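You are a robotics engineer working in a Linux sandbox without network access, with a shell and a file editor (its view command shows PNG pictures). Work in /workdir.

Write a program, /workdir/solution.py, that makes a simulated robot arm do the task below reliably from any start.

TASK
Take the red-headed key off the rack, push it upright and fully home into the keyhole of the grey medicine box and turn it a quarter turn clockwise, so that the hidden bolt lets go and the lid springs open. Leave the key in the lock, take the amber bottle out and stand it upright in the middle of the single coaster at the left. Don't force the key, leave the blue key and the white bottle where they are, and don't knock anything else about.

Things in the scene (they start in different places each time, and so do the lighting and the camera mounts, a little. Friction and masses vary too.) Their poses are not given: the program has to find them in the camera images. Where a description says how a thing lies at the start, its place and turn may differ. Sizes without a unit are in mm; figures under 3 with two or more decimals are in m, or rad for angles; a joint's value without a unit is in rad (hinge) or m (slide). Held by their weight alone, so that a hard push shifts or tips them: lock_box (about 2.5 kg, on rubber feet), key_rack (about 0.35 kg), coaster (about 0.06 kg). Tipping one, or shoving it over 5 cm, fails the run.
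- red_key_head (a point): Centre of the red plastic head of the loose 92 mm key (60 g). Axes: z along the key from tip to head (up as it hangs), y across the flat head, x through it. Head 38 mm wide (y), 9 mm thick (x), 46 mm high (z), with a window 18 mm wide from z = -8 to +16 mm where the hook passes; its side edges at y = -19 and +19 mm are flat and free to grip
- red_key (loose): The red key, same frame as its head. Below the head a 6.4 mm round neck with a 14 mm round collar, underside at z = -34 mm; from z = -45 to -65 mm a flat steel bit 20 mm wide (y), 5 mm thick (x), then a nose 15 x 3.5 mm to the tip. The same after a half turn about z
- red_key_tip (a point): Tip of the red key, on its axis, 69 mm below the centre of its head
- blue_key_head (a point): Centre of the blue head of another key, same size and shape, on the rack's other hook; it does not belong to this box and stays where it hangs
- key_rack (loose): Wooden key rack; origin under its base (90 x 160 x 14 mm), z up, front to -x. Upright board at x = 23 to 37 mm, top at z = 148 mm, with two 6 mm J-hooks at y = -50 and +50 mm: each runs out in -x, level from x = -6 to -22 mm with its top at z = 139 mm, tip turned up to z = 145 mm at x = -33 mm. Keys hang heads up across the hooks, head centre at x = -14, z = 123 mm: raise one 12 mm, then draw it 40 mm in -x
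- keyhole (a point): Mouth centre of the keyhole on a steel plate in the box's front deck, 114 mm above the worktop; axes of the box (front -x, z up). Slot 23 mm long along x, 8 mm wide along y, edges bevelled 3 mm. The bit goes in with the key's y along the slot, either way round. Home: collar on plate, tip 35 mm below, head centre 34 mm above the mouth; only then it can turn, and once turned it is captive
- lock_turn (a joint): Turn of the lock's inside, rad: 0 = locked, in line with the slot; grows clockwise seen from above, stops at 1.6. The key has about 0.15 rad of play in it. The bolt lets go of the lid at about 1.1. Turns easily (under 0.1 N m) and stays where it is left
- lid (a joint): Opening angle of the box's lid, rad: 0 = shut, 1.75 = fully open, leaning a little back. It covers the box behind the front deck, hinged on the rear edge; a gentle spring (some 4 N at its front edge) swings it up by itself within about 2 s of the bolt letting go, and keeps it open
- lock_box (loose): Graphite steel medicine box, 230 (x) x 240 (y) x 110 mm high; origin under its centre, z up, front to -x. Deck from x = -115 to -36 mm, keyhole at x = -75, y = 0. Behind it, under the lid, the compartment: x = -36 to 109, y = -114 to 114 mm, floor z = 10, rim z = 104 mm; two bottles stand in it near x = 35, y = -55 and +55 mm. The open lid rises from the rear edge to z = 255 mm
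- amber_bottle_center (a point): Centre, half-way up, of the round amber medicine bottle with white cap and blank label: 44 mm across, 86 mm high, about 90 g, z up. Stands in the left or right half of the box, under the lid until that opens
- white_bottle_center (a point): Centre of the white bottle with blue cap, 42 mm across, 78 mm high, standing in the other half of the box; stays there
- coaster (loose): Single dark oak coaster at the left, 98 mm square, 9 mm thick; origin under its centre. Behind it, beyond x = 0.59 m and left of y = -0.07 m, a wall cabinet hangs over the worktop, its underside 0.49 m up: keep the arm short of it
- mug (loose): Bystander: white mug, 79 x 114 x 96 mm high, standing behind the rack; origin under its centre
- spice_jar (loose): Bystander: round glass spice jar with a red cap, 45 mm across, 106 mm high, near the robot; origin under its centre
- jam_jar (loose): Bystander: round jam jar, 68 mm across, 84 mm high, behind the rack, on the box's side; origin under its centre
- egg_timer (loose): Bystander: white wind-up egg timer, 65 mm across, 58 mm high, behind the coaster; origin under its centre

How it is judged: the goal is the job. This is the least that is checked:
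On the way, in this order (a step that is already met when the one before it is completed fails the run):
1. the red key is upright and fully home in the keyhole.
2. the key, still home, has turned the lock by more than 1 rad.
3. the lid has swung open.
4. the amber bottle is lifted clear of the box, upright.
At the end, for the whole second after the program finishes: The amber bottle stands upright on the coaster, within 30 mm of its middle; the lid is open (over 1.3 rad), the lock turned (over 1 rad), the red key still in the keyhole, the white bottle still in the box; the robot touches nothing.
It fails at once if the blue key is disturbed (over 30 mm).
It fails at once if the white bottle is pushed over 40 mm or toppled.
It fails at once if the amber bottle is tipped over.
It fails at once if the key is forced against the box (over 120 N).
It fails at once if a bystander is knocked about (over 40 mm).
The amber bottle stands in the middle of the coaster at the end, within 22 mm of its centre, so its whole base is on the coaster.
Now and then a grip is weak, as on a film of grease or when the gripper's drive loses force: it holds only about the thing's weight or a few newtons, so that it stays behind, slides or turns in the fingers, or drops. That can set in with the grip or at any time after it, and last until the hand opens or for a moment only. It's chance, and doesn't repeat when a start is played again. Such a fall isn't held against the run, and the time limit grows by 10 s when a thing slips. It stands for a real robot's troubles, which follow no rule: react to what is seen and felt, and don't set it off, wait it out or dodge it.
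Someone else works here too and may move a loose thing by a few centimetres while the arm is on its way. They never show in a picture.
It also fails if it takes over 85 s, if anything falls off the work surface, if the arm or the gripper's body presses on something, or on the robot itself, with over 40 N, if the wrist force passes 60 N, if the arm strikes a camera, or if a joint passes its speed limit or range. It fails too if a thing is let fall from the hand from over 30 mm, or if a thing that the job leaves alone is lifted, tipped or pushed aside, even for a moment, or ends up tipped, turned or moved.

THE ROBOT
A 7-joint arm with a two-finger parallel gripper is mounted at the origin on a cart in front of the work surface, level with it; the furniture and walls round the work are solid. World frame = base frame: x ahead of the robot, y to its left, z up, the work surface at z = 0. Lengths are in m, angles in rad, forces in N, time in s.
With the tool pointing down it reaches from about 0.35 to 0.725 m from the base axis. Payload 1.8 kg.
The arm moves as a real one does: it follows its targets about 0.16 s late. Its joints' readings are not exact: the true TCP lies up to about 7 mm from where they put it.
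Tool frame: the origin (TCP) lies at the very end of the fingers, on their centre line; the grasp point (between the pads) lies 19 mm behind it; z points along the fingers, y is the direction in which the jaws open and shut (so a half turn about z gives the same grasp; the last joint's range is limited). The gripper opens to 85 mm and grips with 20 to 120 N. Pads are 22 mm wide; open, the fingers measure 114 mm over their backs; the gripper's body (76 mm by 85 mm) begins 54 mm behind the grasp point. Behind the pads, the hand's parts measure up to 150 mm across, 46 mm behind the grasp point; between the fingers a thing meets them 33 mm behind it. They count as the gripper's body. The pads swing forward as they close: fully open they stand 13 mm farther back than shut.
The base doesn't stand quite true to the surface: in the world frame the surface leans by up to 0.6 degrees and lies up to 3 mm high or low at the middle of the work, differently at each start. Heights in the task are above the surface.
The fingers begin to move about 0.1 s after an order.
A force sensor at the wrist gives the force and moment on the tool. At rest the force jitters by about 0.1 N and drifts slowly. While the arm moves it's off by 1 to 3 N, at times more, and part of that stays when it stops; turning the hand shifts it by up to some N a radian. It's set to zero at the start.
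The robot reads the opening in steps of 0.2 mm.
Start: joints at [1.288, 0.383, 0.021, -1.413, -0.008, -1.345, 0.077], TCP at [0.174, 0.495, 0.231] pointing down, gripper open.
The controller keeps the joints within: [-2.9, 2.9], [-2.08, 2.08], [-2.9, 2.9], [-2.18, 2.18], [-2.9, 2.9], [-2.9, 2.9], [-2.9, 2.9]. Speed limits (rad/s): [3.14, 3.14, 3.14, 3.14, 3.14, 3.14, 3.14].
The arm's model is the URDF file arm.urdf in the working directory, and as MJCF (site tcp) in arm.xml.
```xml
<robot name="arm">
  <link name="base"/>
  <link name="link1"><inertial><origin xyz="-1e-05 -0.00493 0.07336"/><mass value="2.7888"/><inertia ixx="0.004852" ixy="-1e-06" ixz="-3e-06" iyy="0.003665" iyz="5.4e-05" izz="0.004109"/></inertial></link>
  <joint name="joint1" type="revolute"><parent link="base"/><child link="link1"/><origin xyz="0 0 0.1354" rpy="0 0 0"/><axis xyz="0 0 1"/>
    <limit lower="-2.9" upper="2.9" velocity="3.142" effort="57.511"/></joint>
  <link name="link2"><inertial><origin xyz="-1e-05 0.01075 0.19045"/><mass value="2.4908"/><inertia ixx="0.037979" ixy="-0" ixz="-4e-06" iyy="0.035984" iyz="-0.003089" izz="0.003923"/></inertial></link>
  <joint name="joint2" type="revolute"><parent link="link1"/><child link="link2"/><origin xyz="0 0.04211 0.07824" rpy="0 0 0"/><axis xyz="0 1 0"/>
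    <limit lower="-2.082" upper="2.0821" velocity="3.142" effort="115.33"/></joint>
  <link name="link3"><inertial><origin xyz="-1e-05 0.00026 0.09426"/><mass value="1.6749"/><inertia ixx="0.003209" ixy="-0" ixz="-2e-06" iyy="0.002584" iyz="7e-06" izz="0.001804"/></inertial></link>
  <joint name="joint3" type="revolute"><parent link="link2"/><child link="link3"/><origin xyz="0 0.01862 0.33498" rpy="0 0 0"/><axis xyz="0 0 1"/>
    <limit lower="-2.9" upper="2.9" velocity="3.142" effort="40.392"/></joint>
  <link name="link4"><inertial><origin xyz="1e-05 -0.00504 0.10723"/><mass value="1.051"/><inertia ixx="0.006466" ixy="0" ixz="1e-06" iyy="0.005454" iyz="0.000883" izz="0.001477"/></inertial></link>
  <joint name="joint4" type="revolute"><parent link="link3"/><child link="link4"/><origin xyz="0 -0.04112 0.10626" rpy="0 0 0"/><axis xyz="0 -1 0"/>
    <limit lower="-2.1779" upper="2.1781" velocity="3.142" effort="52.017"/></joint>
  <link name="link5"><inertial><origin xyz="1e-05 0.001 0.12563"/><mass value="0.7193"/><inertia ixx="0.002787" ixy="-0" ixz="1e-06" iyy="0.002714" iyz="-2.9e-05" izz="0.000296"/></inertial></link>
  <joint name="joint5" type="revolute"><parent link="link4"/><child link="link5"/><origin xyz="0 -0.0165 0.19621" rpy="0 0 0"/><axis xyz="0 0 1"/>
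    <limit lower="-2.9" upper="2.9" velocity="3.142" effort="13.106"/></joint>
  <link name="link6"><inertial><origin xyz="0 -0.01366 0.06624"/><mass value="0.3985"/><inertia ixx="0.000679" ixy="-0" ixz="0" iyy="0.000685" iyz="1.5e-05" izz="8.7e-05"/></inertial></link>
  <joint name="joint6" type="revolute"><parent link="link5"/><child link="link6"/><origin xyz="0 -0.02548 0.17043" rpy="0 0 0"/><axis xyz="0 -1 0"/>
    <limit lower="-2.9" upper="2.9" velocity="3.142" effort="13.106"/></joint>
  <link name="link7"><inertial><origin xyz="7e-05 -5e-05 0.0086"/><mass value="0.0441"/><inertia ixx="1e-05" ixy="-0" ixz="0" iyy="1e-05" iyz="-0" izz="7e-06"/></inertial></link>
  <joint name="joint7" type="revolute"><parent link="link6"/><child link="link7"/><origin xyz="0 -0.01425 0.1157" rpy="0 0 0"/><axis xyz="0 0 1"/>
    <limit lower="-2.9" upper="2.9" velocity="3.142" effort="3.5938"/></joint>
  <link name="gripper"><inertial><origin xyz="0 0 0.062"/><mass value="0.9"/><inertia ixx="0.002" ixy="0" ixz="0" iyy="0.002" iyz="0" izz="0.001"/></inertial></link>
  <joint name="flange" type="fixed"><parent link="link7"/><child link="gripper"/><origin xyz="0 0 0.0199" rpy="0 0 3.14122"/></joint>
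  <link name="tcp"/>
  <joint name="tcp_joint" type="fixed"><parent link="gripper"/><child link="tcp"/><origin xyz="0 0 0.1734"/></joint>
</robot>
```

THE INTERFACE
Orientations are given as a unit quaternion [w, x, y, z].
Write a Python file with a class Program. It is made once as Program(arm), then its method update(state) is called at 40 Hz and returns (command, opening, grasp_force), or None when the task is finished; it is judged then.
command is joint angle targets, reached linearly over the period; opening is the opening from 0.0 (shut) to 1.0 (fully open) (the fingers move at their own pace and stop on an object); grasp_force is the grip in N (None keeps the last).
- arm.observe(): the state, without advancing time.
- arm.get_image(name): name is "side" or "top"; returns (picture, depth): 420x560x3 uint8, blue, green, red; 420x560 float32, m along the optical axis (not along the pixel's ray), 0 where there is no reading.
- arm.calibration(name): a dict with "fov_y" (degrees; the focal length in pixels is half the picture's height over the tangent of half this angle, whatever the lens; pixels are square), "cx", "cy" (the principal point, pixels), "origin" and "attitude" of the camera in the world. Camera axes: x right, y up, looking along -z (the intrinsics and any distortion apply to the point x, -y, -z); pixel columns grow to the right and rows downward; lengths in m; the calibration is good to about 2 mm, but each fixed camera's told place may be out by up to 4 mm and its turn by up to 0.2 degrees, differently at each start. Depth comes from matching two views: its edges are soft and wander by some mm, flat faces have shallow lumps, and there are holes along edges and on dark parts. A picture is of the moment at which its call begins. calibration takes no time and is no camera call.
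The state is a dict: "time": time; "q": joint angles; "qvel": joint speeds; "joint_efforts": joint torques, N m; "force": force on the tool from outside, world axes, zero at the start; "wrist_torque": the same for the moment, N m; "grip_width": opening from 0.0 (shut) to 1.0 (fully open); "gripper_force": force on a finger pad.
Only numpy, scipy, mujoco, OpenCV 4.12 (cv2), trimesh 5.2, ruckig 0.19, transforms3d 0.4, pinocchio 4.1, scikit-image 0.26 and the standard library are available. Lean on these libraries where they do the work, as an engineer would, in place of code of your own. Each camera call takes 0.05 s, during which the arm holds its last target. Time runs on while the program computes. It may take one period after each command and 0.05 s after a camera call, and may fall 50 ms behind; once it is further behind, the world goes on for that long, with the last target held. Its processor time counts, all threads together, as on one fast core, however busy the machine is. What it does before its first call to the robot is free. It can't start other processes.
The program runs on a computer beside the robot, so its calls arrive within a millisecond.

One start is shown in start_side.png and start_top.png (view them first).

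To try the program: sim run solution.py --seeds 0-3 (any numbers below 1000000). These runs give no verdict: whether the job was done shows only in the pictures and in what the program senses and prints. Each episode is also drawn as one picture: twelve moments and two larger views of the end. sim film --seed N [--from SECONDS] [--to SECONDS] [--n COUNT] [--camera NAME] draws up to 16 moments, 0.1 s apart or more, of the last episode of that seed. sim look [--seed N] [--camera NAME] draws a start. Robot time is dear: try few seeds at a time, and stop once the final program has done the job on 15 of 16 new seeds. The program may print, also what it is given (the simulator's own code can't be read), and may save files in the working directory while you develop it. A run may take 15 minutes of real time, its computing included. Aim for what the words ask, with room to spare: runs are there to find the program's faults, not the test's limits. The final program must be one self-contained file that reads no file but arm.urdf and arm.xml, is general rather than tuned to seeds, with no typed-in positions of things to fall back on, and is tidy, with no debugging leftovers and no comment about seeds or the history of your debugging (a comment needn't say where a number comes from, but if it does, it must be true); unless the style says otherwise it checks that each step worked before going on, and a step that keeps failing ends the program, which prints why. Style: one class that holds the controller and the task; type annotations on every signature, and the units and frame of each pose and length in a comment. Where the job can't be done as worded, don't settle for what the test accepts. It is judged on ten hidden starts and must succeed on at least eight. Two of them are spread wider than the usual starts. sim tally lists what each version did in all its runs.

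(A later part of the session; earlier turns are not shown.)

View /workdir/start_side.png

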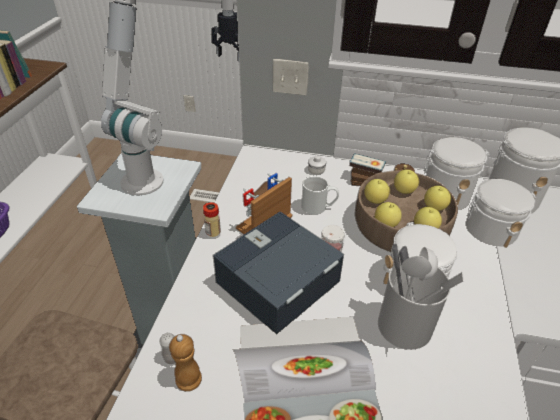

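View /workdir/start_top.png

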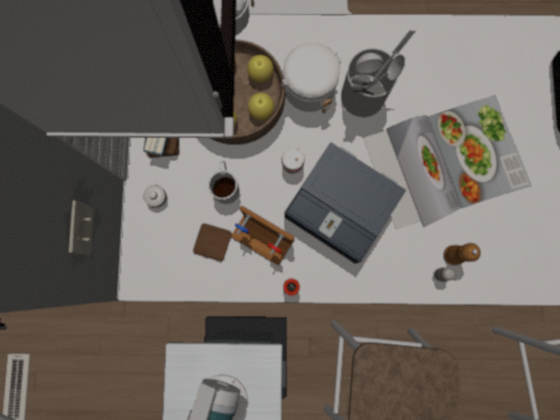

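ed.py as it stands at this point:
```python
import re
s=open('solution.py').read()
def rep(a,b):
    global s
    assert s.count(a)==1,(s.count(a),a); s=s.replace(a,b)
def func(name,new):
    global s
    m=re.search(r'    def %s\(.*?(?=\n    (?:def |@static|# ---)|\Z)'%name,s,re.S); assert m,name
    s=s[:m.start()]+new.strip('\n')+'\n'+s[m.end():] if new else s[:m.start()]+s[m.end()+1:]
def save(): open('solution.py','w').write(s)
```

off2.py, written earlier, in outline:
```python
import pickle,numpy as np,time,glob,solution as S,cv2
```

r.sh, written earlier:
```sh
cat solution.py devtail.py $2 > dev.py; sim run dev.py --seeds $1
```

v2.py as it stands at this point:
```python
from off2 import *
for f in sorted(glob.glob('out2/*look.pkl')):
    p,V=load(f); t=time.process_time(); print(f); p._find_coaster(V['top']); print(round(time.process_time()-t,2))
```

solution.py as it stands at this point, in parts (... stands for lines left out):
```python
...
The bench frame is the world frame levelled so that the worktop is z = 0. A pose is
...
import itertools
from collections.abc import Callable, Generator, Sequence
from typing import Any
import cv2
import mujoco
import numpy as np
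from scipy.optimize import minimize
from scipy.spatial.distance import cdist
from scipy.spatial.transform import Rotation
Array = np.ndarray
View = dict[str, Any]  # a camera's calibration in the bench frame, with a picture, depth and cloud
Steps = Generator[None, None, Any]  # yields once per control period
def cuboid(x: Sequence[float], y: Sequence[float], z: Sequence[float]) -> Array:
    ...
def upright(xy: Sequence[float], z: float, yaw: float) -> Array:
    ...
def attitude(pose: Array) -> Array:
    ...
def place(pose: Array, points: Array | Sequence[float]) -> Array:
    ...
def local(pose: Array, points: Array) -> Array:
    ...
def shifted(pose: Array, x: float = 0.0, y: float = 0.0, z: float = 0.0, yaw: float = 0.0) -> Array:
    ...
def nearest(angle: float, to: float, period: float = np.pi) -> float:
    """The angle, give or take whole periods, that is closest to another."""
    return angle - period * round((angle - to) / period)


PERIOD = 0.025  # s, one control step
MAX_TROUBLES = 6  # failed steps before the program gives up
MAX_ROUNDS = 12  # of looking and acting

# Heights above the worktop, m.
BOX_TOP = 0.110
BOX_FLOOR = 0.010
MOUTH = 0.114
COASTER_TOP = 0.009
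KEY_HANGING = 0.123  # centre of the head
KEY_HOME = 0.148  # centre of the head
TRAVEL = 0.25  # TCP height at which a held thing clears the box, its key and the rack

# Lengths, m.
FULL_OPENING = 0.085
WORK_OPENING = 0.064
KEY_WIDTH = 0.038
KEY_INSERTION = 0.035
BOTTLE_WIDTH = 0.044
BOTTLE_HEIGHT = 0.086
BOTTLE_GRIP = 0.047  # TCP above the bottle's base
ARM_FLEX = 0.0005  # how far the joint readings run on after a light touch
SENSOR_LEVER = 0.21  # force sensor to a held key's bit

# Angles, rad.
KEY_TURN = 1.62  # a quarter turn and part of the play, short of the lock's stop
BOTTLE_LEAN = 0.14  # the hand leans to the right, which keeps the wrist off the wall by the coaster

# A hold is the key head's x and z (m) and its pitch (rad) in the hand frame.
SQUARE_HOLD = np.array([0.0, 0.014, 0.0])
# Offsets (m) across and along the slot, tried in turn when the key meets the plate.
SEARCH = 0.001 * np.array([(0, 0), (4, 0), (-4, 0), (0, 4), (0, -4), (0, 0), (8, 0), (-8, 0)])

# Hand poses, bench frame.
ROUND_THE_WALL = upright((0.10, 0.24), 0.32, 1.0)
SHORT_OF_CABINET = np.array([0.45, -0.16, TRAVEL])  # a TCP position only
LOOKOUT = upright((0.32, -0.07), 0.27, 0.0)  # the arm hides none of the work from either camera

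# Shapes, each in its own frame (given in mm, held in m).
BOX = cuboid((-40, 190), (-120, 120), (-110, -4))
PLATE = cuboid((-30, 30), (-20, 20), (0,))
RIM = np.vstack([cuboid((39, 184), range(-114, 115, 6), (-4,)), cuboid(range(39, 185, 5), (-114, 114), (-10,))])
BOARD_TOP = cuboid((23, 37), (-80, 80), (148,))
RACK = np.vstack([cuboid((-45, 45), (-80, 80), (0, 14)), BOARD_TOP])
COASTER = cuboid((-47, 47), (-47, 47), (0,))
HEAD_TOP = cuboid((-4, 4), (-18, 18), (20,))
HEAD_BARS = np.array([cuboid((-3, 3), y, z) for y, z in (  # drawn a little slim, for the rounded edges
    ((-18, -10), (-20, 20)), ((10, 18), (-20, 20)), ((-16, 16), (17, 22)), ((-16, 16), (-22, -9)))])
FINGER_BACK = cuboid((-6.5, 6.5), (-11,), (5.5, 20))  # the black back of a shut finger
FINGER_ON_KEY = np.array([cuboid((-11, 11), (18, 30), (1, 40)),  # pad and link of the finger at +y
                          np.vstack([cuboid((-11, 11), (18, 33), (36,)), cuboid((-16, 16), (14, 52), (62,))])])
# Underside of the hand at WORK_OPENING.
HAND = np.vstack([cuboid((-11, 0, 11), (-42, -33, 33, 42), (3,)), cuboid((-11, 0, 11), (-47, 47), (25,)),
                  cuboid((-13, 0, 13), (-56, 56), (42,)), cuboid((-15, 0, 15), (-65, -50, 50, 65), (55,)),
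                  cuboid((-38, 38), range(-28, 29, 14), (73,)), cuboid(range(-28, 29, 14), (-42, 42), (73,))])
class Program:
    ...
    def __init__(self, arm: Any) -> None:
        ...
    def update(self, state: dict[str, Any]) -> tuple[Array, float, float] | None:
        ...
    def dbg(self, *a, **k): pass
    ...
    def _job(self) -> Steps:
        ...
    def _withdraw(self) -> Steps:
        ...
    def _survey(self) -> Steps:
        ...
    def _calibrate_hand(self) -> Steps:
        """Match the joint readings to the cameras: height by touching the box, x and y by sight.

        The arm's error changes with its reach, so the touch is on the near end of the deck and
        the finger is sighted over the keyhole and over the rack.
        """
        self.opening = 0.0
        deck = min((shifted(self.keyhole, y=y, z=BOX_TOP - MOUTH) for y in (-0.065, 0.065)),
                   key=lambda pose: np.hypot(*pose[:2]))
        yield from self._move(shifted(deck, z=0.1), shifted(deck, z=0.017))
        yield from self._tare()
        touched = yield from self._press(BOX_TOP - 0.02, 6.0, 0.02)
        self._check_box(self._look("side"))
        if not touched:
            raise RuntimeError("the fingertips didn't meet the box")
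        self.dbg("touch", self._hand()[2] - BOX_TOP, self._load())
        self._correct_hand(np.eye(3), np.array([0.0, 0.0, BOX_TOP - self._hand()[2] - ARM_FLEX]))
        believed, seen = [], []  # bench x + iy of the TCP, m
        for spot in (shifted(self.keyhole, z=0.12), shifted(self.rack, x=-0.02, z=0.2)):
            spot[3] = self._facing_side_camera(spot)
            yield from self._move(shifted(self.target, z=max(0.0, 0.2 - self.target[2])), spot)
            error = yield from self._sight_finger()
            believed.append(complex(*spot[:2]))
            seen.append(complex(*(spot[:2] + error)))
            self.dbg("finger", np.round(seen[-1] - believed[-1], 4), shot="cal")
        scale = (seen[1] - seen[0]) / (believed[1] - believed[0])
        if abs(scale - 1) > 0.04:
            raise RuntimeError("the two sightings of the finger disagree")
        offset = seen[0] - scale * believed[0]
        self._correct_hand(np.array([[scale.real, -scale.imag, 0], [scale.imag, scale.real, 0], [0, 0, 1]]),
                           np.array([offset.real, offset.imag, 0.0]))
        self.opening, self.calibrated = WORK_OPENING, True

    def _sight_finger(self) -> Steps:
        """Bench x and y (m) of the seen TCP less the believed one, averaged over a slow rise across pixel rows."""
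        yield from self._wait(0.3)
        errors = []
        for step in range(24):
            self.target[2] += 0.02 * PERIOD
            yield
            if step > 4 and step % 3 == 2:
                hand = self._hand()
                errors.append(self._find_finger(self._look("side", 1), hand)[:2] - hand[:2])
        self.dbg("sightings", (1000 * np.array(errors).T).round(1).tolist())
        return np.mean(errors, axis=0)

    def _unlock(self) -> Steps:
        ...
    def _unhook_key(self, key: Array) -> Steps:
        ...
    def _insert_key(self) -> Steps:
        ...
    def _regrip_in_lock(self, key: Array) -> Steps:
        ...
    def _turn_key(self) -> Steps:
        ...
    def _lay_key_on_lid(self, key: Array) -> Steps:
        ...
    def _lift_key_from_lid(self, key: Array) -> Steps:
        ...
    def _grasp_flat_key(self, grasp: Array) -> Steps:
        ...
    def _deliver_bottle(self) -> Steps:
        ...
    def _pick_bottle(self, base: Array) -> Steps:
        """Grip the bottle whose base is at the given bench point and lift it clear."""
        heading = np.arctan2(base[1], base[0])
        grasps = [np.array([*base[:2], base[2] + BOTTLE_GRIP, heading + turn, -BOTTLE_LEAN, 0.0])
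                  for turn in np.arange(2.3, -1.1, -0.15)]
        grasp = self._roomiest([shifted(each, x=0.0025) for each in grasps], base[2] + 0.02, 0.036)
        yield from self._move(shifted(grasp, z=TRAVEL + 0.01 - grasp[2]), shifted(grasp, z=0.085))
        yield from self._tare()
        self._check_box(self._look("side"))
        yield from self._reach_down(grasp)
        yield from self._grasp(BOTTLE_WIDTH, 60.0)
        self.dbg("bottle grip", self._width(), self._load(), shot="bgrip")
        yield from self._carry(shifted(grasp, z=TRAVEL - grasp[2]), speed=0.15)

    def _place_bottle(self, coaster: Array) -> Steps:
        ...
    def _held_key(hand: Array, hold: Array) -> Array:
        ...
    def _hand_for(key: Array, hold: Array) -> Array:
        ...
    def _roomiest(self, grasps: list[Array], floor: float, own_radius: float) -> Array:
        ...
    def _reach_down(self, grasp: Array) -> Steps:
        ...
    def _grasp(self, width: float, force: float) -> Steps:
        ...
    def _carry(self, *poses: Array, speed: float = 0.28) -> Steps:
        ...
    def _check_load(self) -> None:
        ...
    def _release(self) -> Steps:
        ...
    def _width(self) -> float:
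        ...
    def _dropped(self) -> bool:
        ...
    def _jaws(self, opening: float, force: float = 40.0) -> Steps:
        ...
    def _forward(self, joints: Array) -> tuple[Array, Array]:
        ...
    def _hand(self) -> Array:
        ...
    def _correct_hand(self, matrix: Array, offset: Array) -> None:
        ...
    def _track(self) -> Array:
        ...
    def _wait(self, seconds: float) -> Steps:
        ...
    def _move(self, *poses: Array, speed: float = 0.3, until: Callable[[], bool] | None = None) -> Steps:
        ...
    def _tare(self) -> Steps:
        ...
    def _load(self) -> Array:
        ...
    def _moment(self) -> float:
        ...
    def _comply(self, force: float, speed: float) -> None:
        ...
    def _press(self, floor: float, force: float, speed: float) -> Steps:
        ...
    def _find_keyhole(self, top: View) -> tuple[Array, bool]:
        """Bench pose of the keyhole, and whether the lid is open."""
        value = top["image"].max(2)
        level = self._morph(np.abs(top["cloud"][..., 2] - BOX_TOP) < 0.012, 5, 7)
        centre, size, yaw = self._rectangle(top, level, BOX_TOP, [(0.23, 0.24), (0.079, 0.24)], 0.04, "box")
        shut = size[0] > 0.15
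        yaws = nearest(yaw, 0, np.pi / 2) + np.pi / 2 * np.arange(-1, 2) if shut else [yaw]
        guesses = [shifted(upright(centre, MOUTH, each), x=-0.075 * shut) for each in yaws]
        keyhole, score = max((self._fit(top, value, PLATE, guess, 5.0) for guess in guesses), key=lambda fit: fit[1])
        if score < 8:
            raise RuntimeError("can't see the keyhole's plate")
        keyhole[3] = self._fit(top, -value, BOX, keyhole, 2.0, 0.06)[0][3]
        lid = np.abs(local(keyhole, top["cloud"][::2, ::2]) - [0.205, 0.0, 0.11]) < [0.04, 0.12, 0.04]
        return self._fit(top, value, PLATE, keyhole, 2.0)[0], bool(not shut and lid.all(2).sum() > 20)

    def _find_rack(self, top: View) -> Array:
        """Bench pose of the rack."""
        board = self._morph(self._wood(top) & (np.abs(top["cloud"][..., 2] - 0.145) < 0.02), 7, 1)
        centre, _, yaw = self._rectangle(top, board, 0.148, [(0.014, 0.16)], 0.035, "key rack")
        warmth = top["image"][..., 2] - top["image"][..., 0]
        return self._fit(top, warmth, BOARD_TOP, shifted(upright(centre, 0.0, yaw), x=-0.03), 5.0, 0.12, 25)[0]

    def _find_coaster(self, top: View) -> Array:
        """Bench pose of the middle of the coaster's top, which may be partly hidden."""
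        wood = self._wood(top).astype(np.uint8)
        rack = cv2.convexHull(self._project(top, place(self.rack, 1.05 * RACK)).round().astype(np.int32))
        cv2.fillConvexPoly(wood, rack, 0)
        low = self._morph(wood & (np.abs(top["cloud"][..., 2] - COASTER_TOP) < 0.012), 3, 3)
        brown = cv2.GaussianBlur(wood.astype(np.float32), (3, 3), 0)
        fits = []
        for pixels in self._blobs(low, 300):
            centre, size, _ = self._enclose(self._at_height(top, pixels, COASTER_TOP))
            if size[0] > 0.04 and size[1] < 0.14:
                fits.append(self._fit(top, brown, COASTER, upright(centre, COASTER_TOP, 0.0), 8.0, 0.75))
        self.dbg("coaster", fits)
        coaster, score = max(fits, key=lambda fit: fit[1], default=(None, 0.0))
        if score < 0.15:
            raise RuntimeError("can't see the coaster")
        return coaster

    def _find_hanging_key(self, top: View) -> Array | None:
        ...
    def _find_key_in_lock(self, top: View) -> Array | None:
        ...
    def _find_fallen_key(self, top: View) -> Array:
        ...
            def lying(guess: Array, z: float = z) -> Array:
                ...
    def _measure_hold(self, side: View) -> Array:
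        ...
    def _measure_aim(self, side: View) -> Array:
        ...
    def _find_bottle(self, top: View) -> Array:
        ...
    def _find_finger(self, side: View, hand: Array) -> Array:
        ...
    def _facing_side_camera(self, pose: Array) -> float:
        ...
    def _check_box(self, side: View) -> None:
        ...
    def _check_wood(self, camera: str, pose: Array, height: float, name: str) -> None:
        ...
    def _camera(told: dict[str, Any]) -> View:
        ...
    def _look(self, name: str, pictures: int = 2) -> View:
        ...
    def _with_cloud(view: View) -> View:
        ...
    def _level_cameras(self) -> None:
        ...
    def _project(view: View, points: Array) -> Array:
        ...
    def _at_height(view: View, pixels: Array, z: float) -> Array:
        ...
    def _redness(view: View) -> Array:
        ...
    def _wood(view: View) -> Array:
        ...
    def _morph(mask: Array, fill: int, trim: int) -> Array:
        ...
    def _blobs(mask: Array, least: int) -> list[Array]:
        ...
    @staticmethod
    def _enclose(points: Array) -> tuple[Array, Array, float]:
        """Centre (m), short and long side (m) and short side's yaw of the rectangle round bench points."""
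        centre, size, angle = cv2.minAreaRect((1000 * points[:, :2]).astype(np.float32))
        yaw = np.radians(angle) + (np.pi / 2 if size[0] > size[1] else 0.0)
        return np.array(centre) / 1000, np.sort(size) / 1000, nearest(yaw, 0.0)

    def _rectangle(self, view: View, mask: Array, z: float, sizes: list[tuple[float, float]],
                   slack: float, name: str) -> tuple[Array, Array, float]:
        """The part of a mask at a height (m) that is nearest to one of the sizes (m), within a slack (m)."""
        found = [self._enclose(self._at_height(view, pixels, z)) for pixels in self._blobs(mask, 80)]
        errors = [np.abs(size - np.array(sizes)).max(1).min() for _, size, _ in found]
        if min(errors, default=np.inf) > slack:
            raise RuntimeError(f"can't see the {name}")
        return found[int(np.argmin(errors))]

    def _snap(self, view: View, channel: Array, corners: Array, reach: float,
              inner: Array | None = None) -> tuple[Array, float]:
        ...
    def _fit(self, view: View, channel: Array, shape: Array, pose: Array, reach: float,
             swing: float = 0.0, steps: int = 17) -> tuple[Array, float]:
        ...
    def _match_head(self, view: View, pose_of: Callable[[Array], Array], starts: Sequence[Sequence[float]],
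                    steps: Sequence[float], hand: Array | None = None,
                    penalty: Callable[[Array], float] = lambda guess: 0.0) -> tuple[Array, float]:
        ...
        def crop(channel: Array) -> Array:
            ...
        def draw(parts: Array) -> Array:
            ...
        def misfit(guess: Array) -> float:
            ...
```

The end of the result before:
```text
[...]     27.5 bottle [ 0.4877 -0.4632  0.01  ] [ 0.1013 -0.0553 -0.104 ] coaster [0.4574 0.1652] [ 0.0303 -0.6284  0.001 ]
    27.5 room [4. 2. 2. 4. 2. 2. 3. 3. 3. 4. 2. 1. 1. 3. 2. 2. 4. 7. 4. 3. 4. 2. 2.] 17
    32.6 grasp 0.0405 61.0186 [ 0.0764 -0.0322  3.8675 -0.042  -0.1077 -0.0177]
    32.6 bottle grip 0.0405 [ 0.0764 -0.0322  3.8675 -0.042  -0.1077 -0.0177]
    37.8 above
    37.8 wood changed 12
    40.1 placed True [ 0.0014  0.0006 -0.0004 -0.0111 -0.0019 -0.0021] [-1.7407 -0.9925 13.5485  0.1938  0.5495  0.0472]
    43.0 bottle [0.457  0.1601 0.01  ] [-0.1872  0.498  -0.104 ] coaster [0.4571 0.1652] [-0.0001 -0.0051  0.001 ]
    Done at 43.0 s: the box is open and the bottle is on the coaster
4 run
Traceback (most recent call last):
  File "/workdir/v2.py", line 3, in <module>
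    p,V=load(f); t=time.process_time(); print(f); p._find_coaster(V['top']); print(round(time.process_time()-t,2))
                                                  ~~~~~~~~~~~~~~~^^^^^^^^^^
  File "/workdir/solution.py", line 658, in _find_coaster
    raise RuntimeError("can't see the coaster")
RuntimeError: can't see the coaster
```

```bash
cd /workdir; python3 - <<'E'
from ed import *
func('_find_coaster','''
    def _find_coaster(self, top: View) -> Array:
        """Bench pose of the middle of the coaster's top, even with the bottle on it."""
        wood = self._wood(top).astype(np.uint8)
        rack = cv2.convexHull(self._project(top, place(self.rack, 1.05 * RACK)).round().astype(np.int32))
        wood = self._morph(cv2.fillConvexPoly(wood, rack, 0), 3, 3)
        low = np.abs(top["cloud"][..., 2] - COASTER_TOP) < 0.008
        blobs = [pixels for pixels in self._blobs(wood, 300) if low[pixels[:, 1], pixels[:, 0]].mean() > 0.4]
        centre, size, yaw = self._rectangle(top, blobs, COASTER_TOP, [(0.091, 0.091)], 0.02, "coaster")
        self.dbg("coaster", centre, size)
        return upright(centre, COASTER_TOP, yaw)
''')
rep('def _rectangle(self, view: View, mask: Array,','def _rectangle(self, view: View, blobs: list[Array],')
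rep('"""The part of a mask at a height (m) that is nearest','"""The rectangle of the blob, taken at a height (m), that is nearest')
rep('for pixels in self._blobs(mask, 80)]','for pixels in blobs]')
rep('''level = self._morph(np.abs(top["cloud"][..., 2] - BOX_TOP) < 0.012, 5, 7)''','''level = self._blobs(self._morph(np.abs(top["cloud"][..., 2] - BOX_TOP) < 0.012, 5, 7), 800)''')
rep('self._rectangle(top, board, 0.148','self._rectangle(top, self._blobs(board, 80), 0.148')
rep('COASTER = cuboid((-47, 47), (-47, 47), (0,))\n','')
rep('shifted(self.rack, x=-0.02, z=0.2)','shifted(self.rack, -0.02, -0.05, 0.175)')
rep('(5.5, 20))','(6.3, 20))')
rep('np.arange(2.3, -1.1, -0.15)','np.arange(2.3, -1.1, -0.1)')
rep('''        self.dbg("sightings", (1000 * np.array(errors).T).round(1).tolist())''','''        self.dbg("sd", 1000 * np.std(errors, axis=0))''')
save()
E
cat > v2.py <<'E'
from off2 import *
for f in sorted(glob.glob('out[2]/*look.pkl')+glob.glob('out/*look.pkl')):
    p,V=load(f); print(f,end='')
    try:p._find_coaster(V['top'])
    except RuntimeError as e: print(e)
E
python3 v2.py; cat > f.sh <<'E'
grep -v "survey\|in lock\|cap \|drawn, pic\|coaster \[.*\] \[\|register\|printed\| sd \|aim misfit\| room \|bottle grip\| above\| hold \|trouble\| touch \|raised"
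E
rm -r out; mkdir out; sh r.sh 7-14 >run.txt; sh f.sh <run.txt
```

```text
out/1130_00_look.pkl    coaster [0.4042 0.193 ] [0.0861 0.0876]
out/1130_07_look.pkl    coaster [0.4042 0.1932] [0.0861 0.0872]
out/1130_11_look.pkl    coaster [0.4043 0.1932] [0.0863 0.0879]
out/5259_00_look.pkl    coaster [0.4623 0.1612] [0.0823 0.087 ]
out/5259_07_look.pkl    coaster [0.4623 0.1611] [0.0823 0.087 ]
out/5259_11_look.pkl    coaster [0.4623 0.1612] [0.0823 0.0871]
out/7034_00_look.pkl    coaster [0.466  0.1542] [0.0858 0.0863]
out/7034_07_look.pkl    coaster [0.4659 0.154 ] [0.0848 0.0864]
out/7034_11_look.pkl    coaster [0.4662 0.1535] [0.0859 0.086 ]
out/9714_00_look.pkl    coaster [0.4252 0.1923] [0.0861 0.0871]
out/9714_07_look.pkl    coaster [0.4252 0.1921] [0.0861 0.0867]
out/9714_11_look.pkl    coaster [0.4252 0.1923] [0.0861 0.087 ]
out2/0753_00_look.pkl    coaster [0.415  0.1959] [0.0846 0.0865]
out2/0753_06_look.pkl    coaster [0.4021 0.2171] [0.0849 0.0869]
out2/0753_10_look.pkl    coaster [0.4019 0.217 ] [0.085 0.086]
out2/1130_00_look.pkl    coaster [0.4046 0.1931] [0.0856 0.0876]
out2/1130_06_look.pkl    coaster [0.4044 0.1931] [0.086  0.0876]
out2/1130_10_look.pkl    coaster [0.4043 0.1932] [0.086  0.0871]
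out2/1130_12_look.pkl    coaster [0.4044 0.1931] [0.0859 0.0876]
out2/1130_14_look.pkl    coaster [0.4045 0.1931] [0.0855 0.0875]
out2/1130_16_look.pkl    coaster [0.4042 0.1935] [0.086  0.0876]
out2/1130_18_look.pkl    coaster [0.4045 0.1933] [0.0855 0.0871]
out2/1130_20_look.pkl    coaster [0.4046 0.1934] [0.0865 0.0871]
out2/1500_00_look.pkl    coaster [0.4609 0.2076] [0.0848 0.0878]
out2/1500_06_look.pkl    coaster [0.4609 0.2073] [0.0856 0.0874]
out2/1500_10_look.pkl    coaster [0.4774 0.1985] [0.0856 0.0873]
out2/1500_13_look.pkl    coaster [0.4773 0.1983] [0.0851 0.0875]
out2/7034_00_look.pkl    coaster [0.4659 0.154 ] [0.0849 0.0868]
out2/7034_10_look.pkl    coaster [0.4661 0.1544] [0.0849 0.0867]
out2/7034_16_look.pkl    coaster [0.4659 0.154 ] [0.0849 0.0867]
out2/7034_20_look.pkl    coaster [0.4664 0.1541] [0.0863 0.0864]
seed 7: ran (33.6 s)
  peaks (forces smoothed over 0.04 s; joint_speed as a share of its limit): {'wrist_N': 11.8, 'joint_speed': 0.66}
    tag 4297
    8.2 finger (0.0026+0.0025j)
    10.9 finger (-0.0003+0.0026j)
    10.9 hanging [-0.0127  0.0475  0.123 ] 53.7571 49
    12.4 wood changed 29
    12.4 s: the rack has been moved
    14.2 hanging [-0.0127  0.0475  0.123 ] 52.1594 50
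    16.1 wood changed 35
    16.1 s: the rack has been moved
    17.9 hanging [-0.0125  0.0472  0.123 ] 53.6448 42
    19.8 wood changed 27
    19.8 s: the rack has been moved
    21.5 hanging [-0.0128  0.0481  0.123 ] 52.6523 43
    23.5 wood changed 33
    23.5 s: the rack has been moved
    25.2 hanging [-0.0125  0.0464  0.123 ] 52.4911 48
    27.1 wood changed 35
    27.1 s: the rack has been moved
    28.9 hanging [-0.0125  0.048   0.123 ] 52.9306 48
    30.8 wood changed 42
    30.8 s: the rack has been moved
    Stopped at 32.3 s: could not unlock the box: the rack has been moved
seed 8: ran (40.9 s)
  peaks (forces smoothed over 0.04 s; joint_speed as a share of its limit): {'wrist_N': 11.44, 'joint_speed': 0.65}
    tag 5405
    8.0 finger (0.0013+0.0033j)
    10.3 finger (-0.0013+0.0043j)
    10.3 hanging [-0.0132  0.0502  0.123 ] 62.5455 38
    13.3 wood changed 122
    13.3 s: the rack has been moved
    15.1 hanging [-0.0128  0.0505  0.123 ] 62.9431 43
    18.3 wood changed 144
    18.3 s: the rack has been moved
    20.1 hanging [-0.0129  0.0498  0.123 ] 61.9063 34
    23.2 wood changed 128
    23.2 s: the rack has been moved
    25.0 hanging [-0.0125  0.0501  0.123 ] 62.8598 40
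    28.2 wood changed 170
    28.2 s: the rack has been moved
    29.9 hanging [-0.0131  0.05    0.123 ] 62.1296 42
    33.1 wood changed 127
    33.1 s: the rack has been moved
    34.9 hanging [-0.0129  0.0507  0.123 ] 62.456 40
    36.8 wood changed 9
    38.1 wood changed 164
    38.1 s: the rack has been moved
    Stopped at 39.6 s: could not unlock the box: the rack has been moved
seed 9: ran (48.93 s)
  peaks (forces smoothed over 0.04 s; joint_speed as a share of its limit): {'wrist_N': 17.32, 'joint_speed': 0.71}; upsets: ['coaster was moved 22 mm at 35.9 s']
    tag 5852
    7.8 finger (0.0068+0.0057j)
    10.2 finger (0.0039+0.0071j)
    10.2 hanging [-0.0126  0.0504  0.123 ] 55.2851 47
    13.5 grasp 0.0365 79.6375 [ 0.2138  0.2676  2.3397  0.0218  0.0001 -0.0003]
    15.5 drawn [-0.0354  0.      0.013 ]
    17.9 measure [-0.0019  0.0131  0.    ] 0.0705
    18.9 aim [-0.0002 -0.0031  0.      0.      0.     -0.0006] try [0. 0.]
    21.6 pressed True [-0.0011 -0.0001  0.0008] [-1.9846  1.3502 16.585   0.3019  0.4544 -0.0127]
    21.6 measure [-0.0029  0.0143  0.    ] 0.0561
    24.5 turned False [-2.0734 -1.6531 10.8588 -0.0163 -0.0272  0.1032] 0.0365
    31.4 grasp 0.0407 60.6586 [-0.9968 -0.202   3.3323 -0.048   0.0586  0.0171]
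    36.8 wood changed 322
    36.8 s: the coaster has been moved
    44.5 placed True [ 0.0016  0.0007 -0.0015  0.0019 -0.0017 -0.0047] [-1.2146 -0.5181 11.6308  0.1677  0.2259  0.043 ]
    Done at 47.3 s: the box is open and the bottle is on the coaster
seed 10: ran (54.98 s)
  peaks (forces smoothed over 0.04 s; joint_speed as a share of its limit): {'wrist_N': 17.72, 'joint_speed': 0.71}
    tag 8731
    8.2 finger (0.0019+0.0072j)
    10.7 finger (-0.0005+0.0086j)
    10.7 hanging [-0.0131  0.0494  0.123 ] 38.1842 48
    14.0 grasp 0.0365 79.6474 [ 0.0015  0.3266  2.5267  0.0862 -0.0136  0.0043]
    16.0 drawn [-0.0354  0.      0.013 ]
    18.4 measure [-0.      0.0118 -0.0015] 0.0531
    19.4 aim [ 0.0004 -0.002   0.      0.      0.      0.0004] try [0. 0.]
    22.1 pressed True [-0.0008 -0.0001  0.0013] [-2.2439  1.0581 16.7523  0.3912  0.488  -0.0117]
    22.1 measure [-0.0001  0.013  -0.    ] 0.0529
    25.0 turned False [ 1.5087  0.6352 11.1928  0.0418  0.0092  0.0756] 0.0365
    32.2 grasp 0.0407 60.6231 [ 0.7444 -0.7946  5.4991  0.0898  0.0328 -0.0064]
    35.8 wood changed 87
    35.8 s: the coaster or the rack has been moved
    39.0 wood changed 92
    39.0 s: the coaster or the rack has been moved
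    42.4 wood changed 93
    42.4 s: the coaster or the rack has been moved
    45.6 wood changed 97
    45.6 s: the coaster or the rack has been moved
    49.0 wood changed 86
    49.0 s: the coaster or the rack has been moved
    52.2 wood changed 97
    52.2 s: the coaster or the rack has been moved
    Stopped at 53.7 s: could not stand the bottle on the coaster: the coaster or the rack has been moved
seed 11: ran (59.93 s)
  peaks (forces smoothed over 0.04 s; joint_speed as a share of its limit): {'wrist_N': 12.56, 'joint_speed': 0.64}
    tag 2988
    8.3 finger (-0.0042+0.0061j)
    10.2 s: can't make out the fingertip
    17.7 finger (-0.0042+0.0061j)
    19.6 s: can't make out the fingertip
    27.1 finger (-0.0044+0.006j)
    29.0 s: can't make out the fingertip
    36.5 finger (-0.0043+0.006j)
    38.5 s: can't make out the fingertip
    46.0 finger (-0.0044+0.006j)
    47.9 s: can't make out the fingertip
    55.4 finger (-0.0042+0.0061j)
    57.4 s: can't make out the fingertip
    Stopped at 58.6 s: could not unlock the box: can't make out the fingertip
seed 12: ran (46.98 s)
  peaks (forces smoothed over 0.04 s; joint_speed as a share of its limit): {'wrist_N': 21.17, 'joint_speed': 0.71}
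    tag 9825
    8.3 finger (0.0005+0.0065j)
    10.6 finger (-0.0018+0.0074j)
    10.6 hanging [-0.0121  0.0508  0.123 ] 60.4018 36
    14.0 grasp 0.0365 79.2007 [-0.1922  0.6597  3.7202  0.0699  0.0069  0.0171]
    16.0 drawn [-0.0353  0.      0.013 ]
    18.5 measure [-0.0028  0.0128 -0.0033] 0.0944
    19.6 aim [-0.001  -0.0018  0.      0.      0.     -0.    ] try [0. 0.]
    22.2 pressed True [-0.001  -0.0002  0.0008] [-3.8658  2.8554 19.2364  0.5615  0.7648 -0.0016]
    22.2 measure [-0.0012  0.0136 -0.0163] 0.0402
    25.1 turned False [ 0.5307  0.5281  7.9265 -0.1132 -0.0232  0.0852] 0.0365
    32.3 grasp 0.0407 60.7625 [ 0.1289 -1.1395  6.4711 -0.0037  0.0189  0.0003]
    35.7 wood changed 33
    35.7 s: the coaster or the rack has been moved
    42.5 placed True [ 0.0011  0.0001 -0.0013  0.0003 -0.0008 -0.0028] [-2.6552 -1.1588 16.8843  0.1753  0.7904  0.0887]
    Done at 45.4 s: the box is open and the bottle is on the coaster
seed 13: ran (53.95 s)
  peaks (forces smoothed over 0.04 s; joint_speed as a share of its limit): {'wrist_N': 19.73, 'joint_speed': 0.71}; upsets: ['coaster was moved 32 mm at 35.5 s']
    tag 6376
    8.1 finger (0.0031+0.0061j)
    10.4 finger (0.0009+0.0073j)
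    10.4 hanging [-0.0133 -0.0491  0.123 ] 51.5601 41
    13.8 grasp 0.0365 79.3346 [ 0.2276  0.5711  3.8269  0.0563 -0.0038 -0.0093]
    15.8 drawn [-0.0353 -0.      0.013 ]
    18.5 measure [-0.0013  0.0119  0.    ] 0.0855
    19.6 aim [-0.0004 -0.0037  0.      0.      0.      0.0177] try [0. 0.]
    22.3 pressed True [-0.0005 -0.0002  0.0005] [-3.717   2.4425 18.6968  0.5627  0.8167 -0.0051]
    22.3 measure [-0.002  0.012 -0.007] 0.0487
    25.2 turned False [ 2.0838  0.6574  9.3013 -0.0028 -0.0627  0.0093] 0.0365
    32.4 grasp 0.0407 61.2495 [ 0.7721 -0.5811  5.3223  0.0572 -0.0131  0.0189]
    36.0 wood changed 785
    36.0 s: the coaster or the rack has been moved
    39.1 wood changed 333
    39.1 s: the coaster or the rack has been moved
    42.2 wood changed 342
    42.2 s: the coaster or the rack has been moved
    45.2 wood changed 366
    45.2 s: the coaster or the rack has been moved
    48.3 wood changed 320
    48.3 s: the coaster or the rack has been moved
    51.4 wood changed 330
    51.4 s: the coaster or the rack has been moved
    Stopped at 52.6 s: could not stand the bottle on the coaster: the coaster or the rack has been moved
seed 14: ran (43.78 s)
  peaks (forces smoothed over 0.04 s; joint_speed as a share of its limit): {'wrist_N': 15.42, 'joint_speed': 0.65}
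    tag 3114
    7.8 finger (0.0009+0.0091j)
    10.4 finger (-0.0024+0.0108j)
    10.4 hanging [-0.013   0.0488  0.123 ] 33.2776 52
    13.7 grasp 0.0365 79.5985 [-0.1779 -0.0859  3.4826  0.0462  0.0112  0.0086]
    15.7 drawn [-0.0353  0.      0.013 ]
    18.4 measure [ 0.0012  0.0131 -0.0066] 0.045
    19.4 aim [ 0.0001  0.0001  0.      0.      0.     -0.003 ] try [0. 0.]
    22.1 pressed True [-0.0006  0.0001  0.001 ] [-1.4171  1.4966 15.1482  0.3222  0.3065  0.0105]
    22.1 measure [ 0.      0.0142 -0.0011] 0.0342
    25.0 turned False [-1.0232  1.5451  5.2982  0.1558  0.1895  0.0522] 0.0365
    31.9 grasp 0.0405 60.9889 [-0.3695 -0.1527  5.2513  0.1328 -0.0243  0.0028]
    39.3 placed True [ 0.0013  0.0007 -0.0006 -0.0071 -0.002  -0.0024] [-1.5722 -1.0432 14.348   0.1868  0.5902  0.0532]
    Done at 42.2 s: the box is open and the bottle is on the coaster
8 run
```

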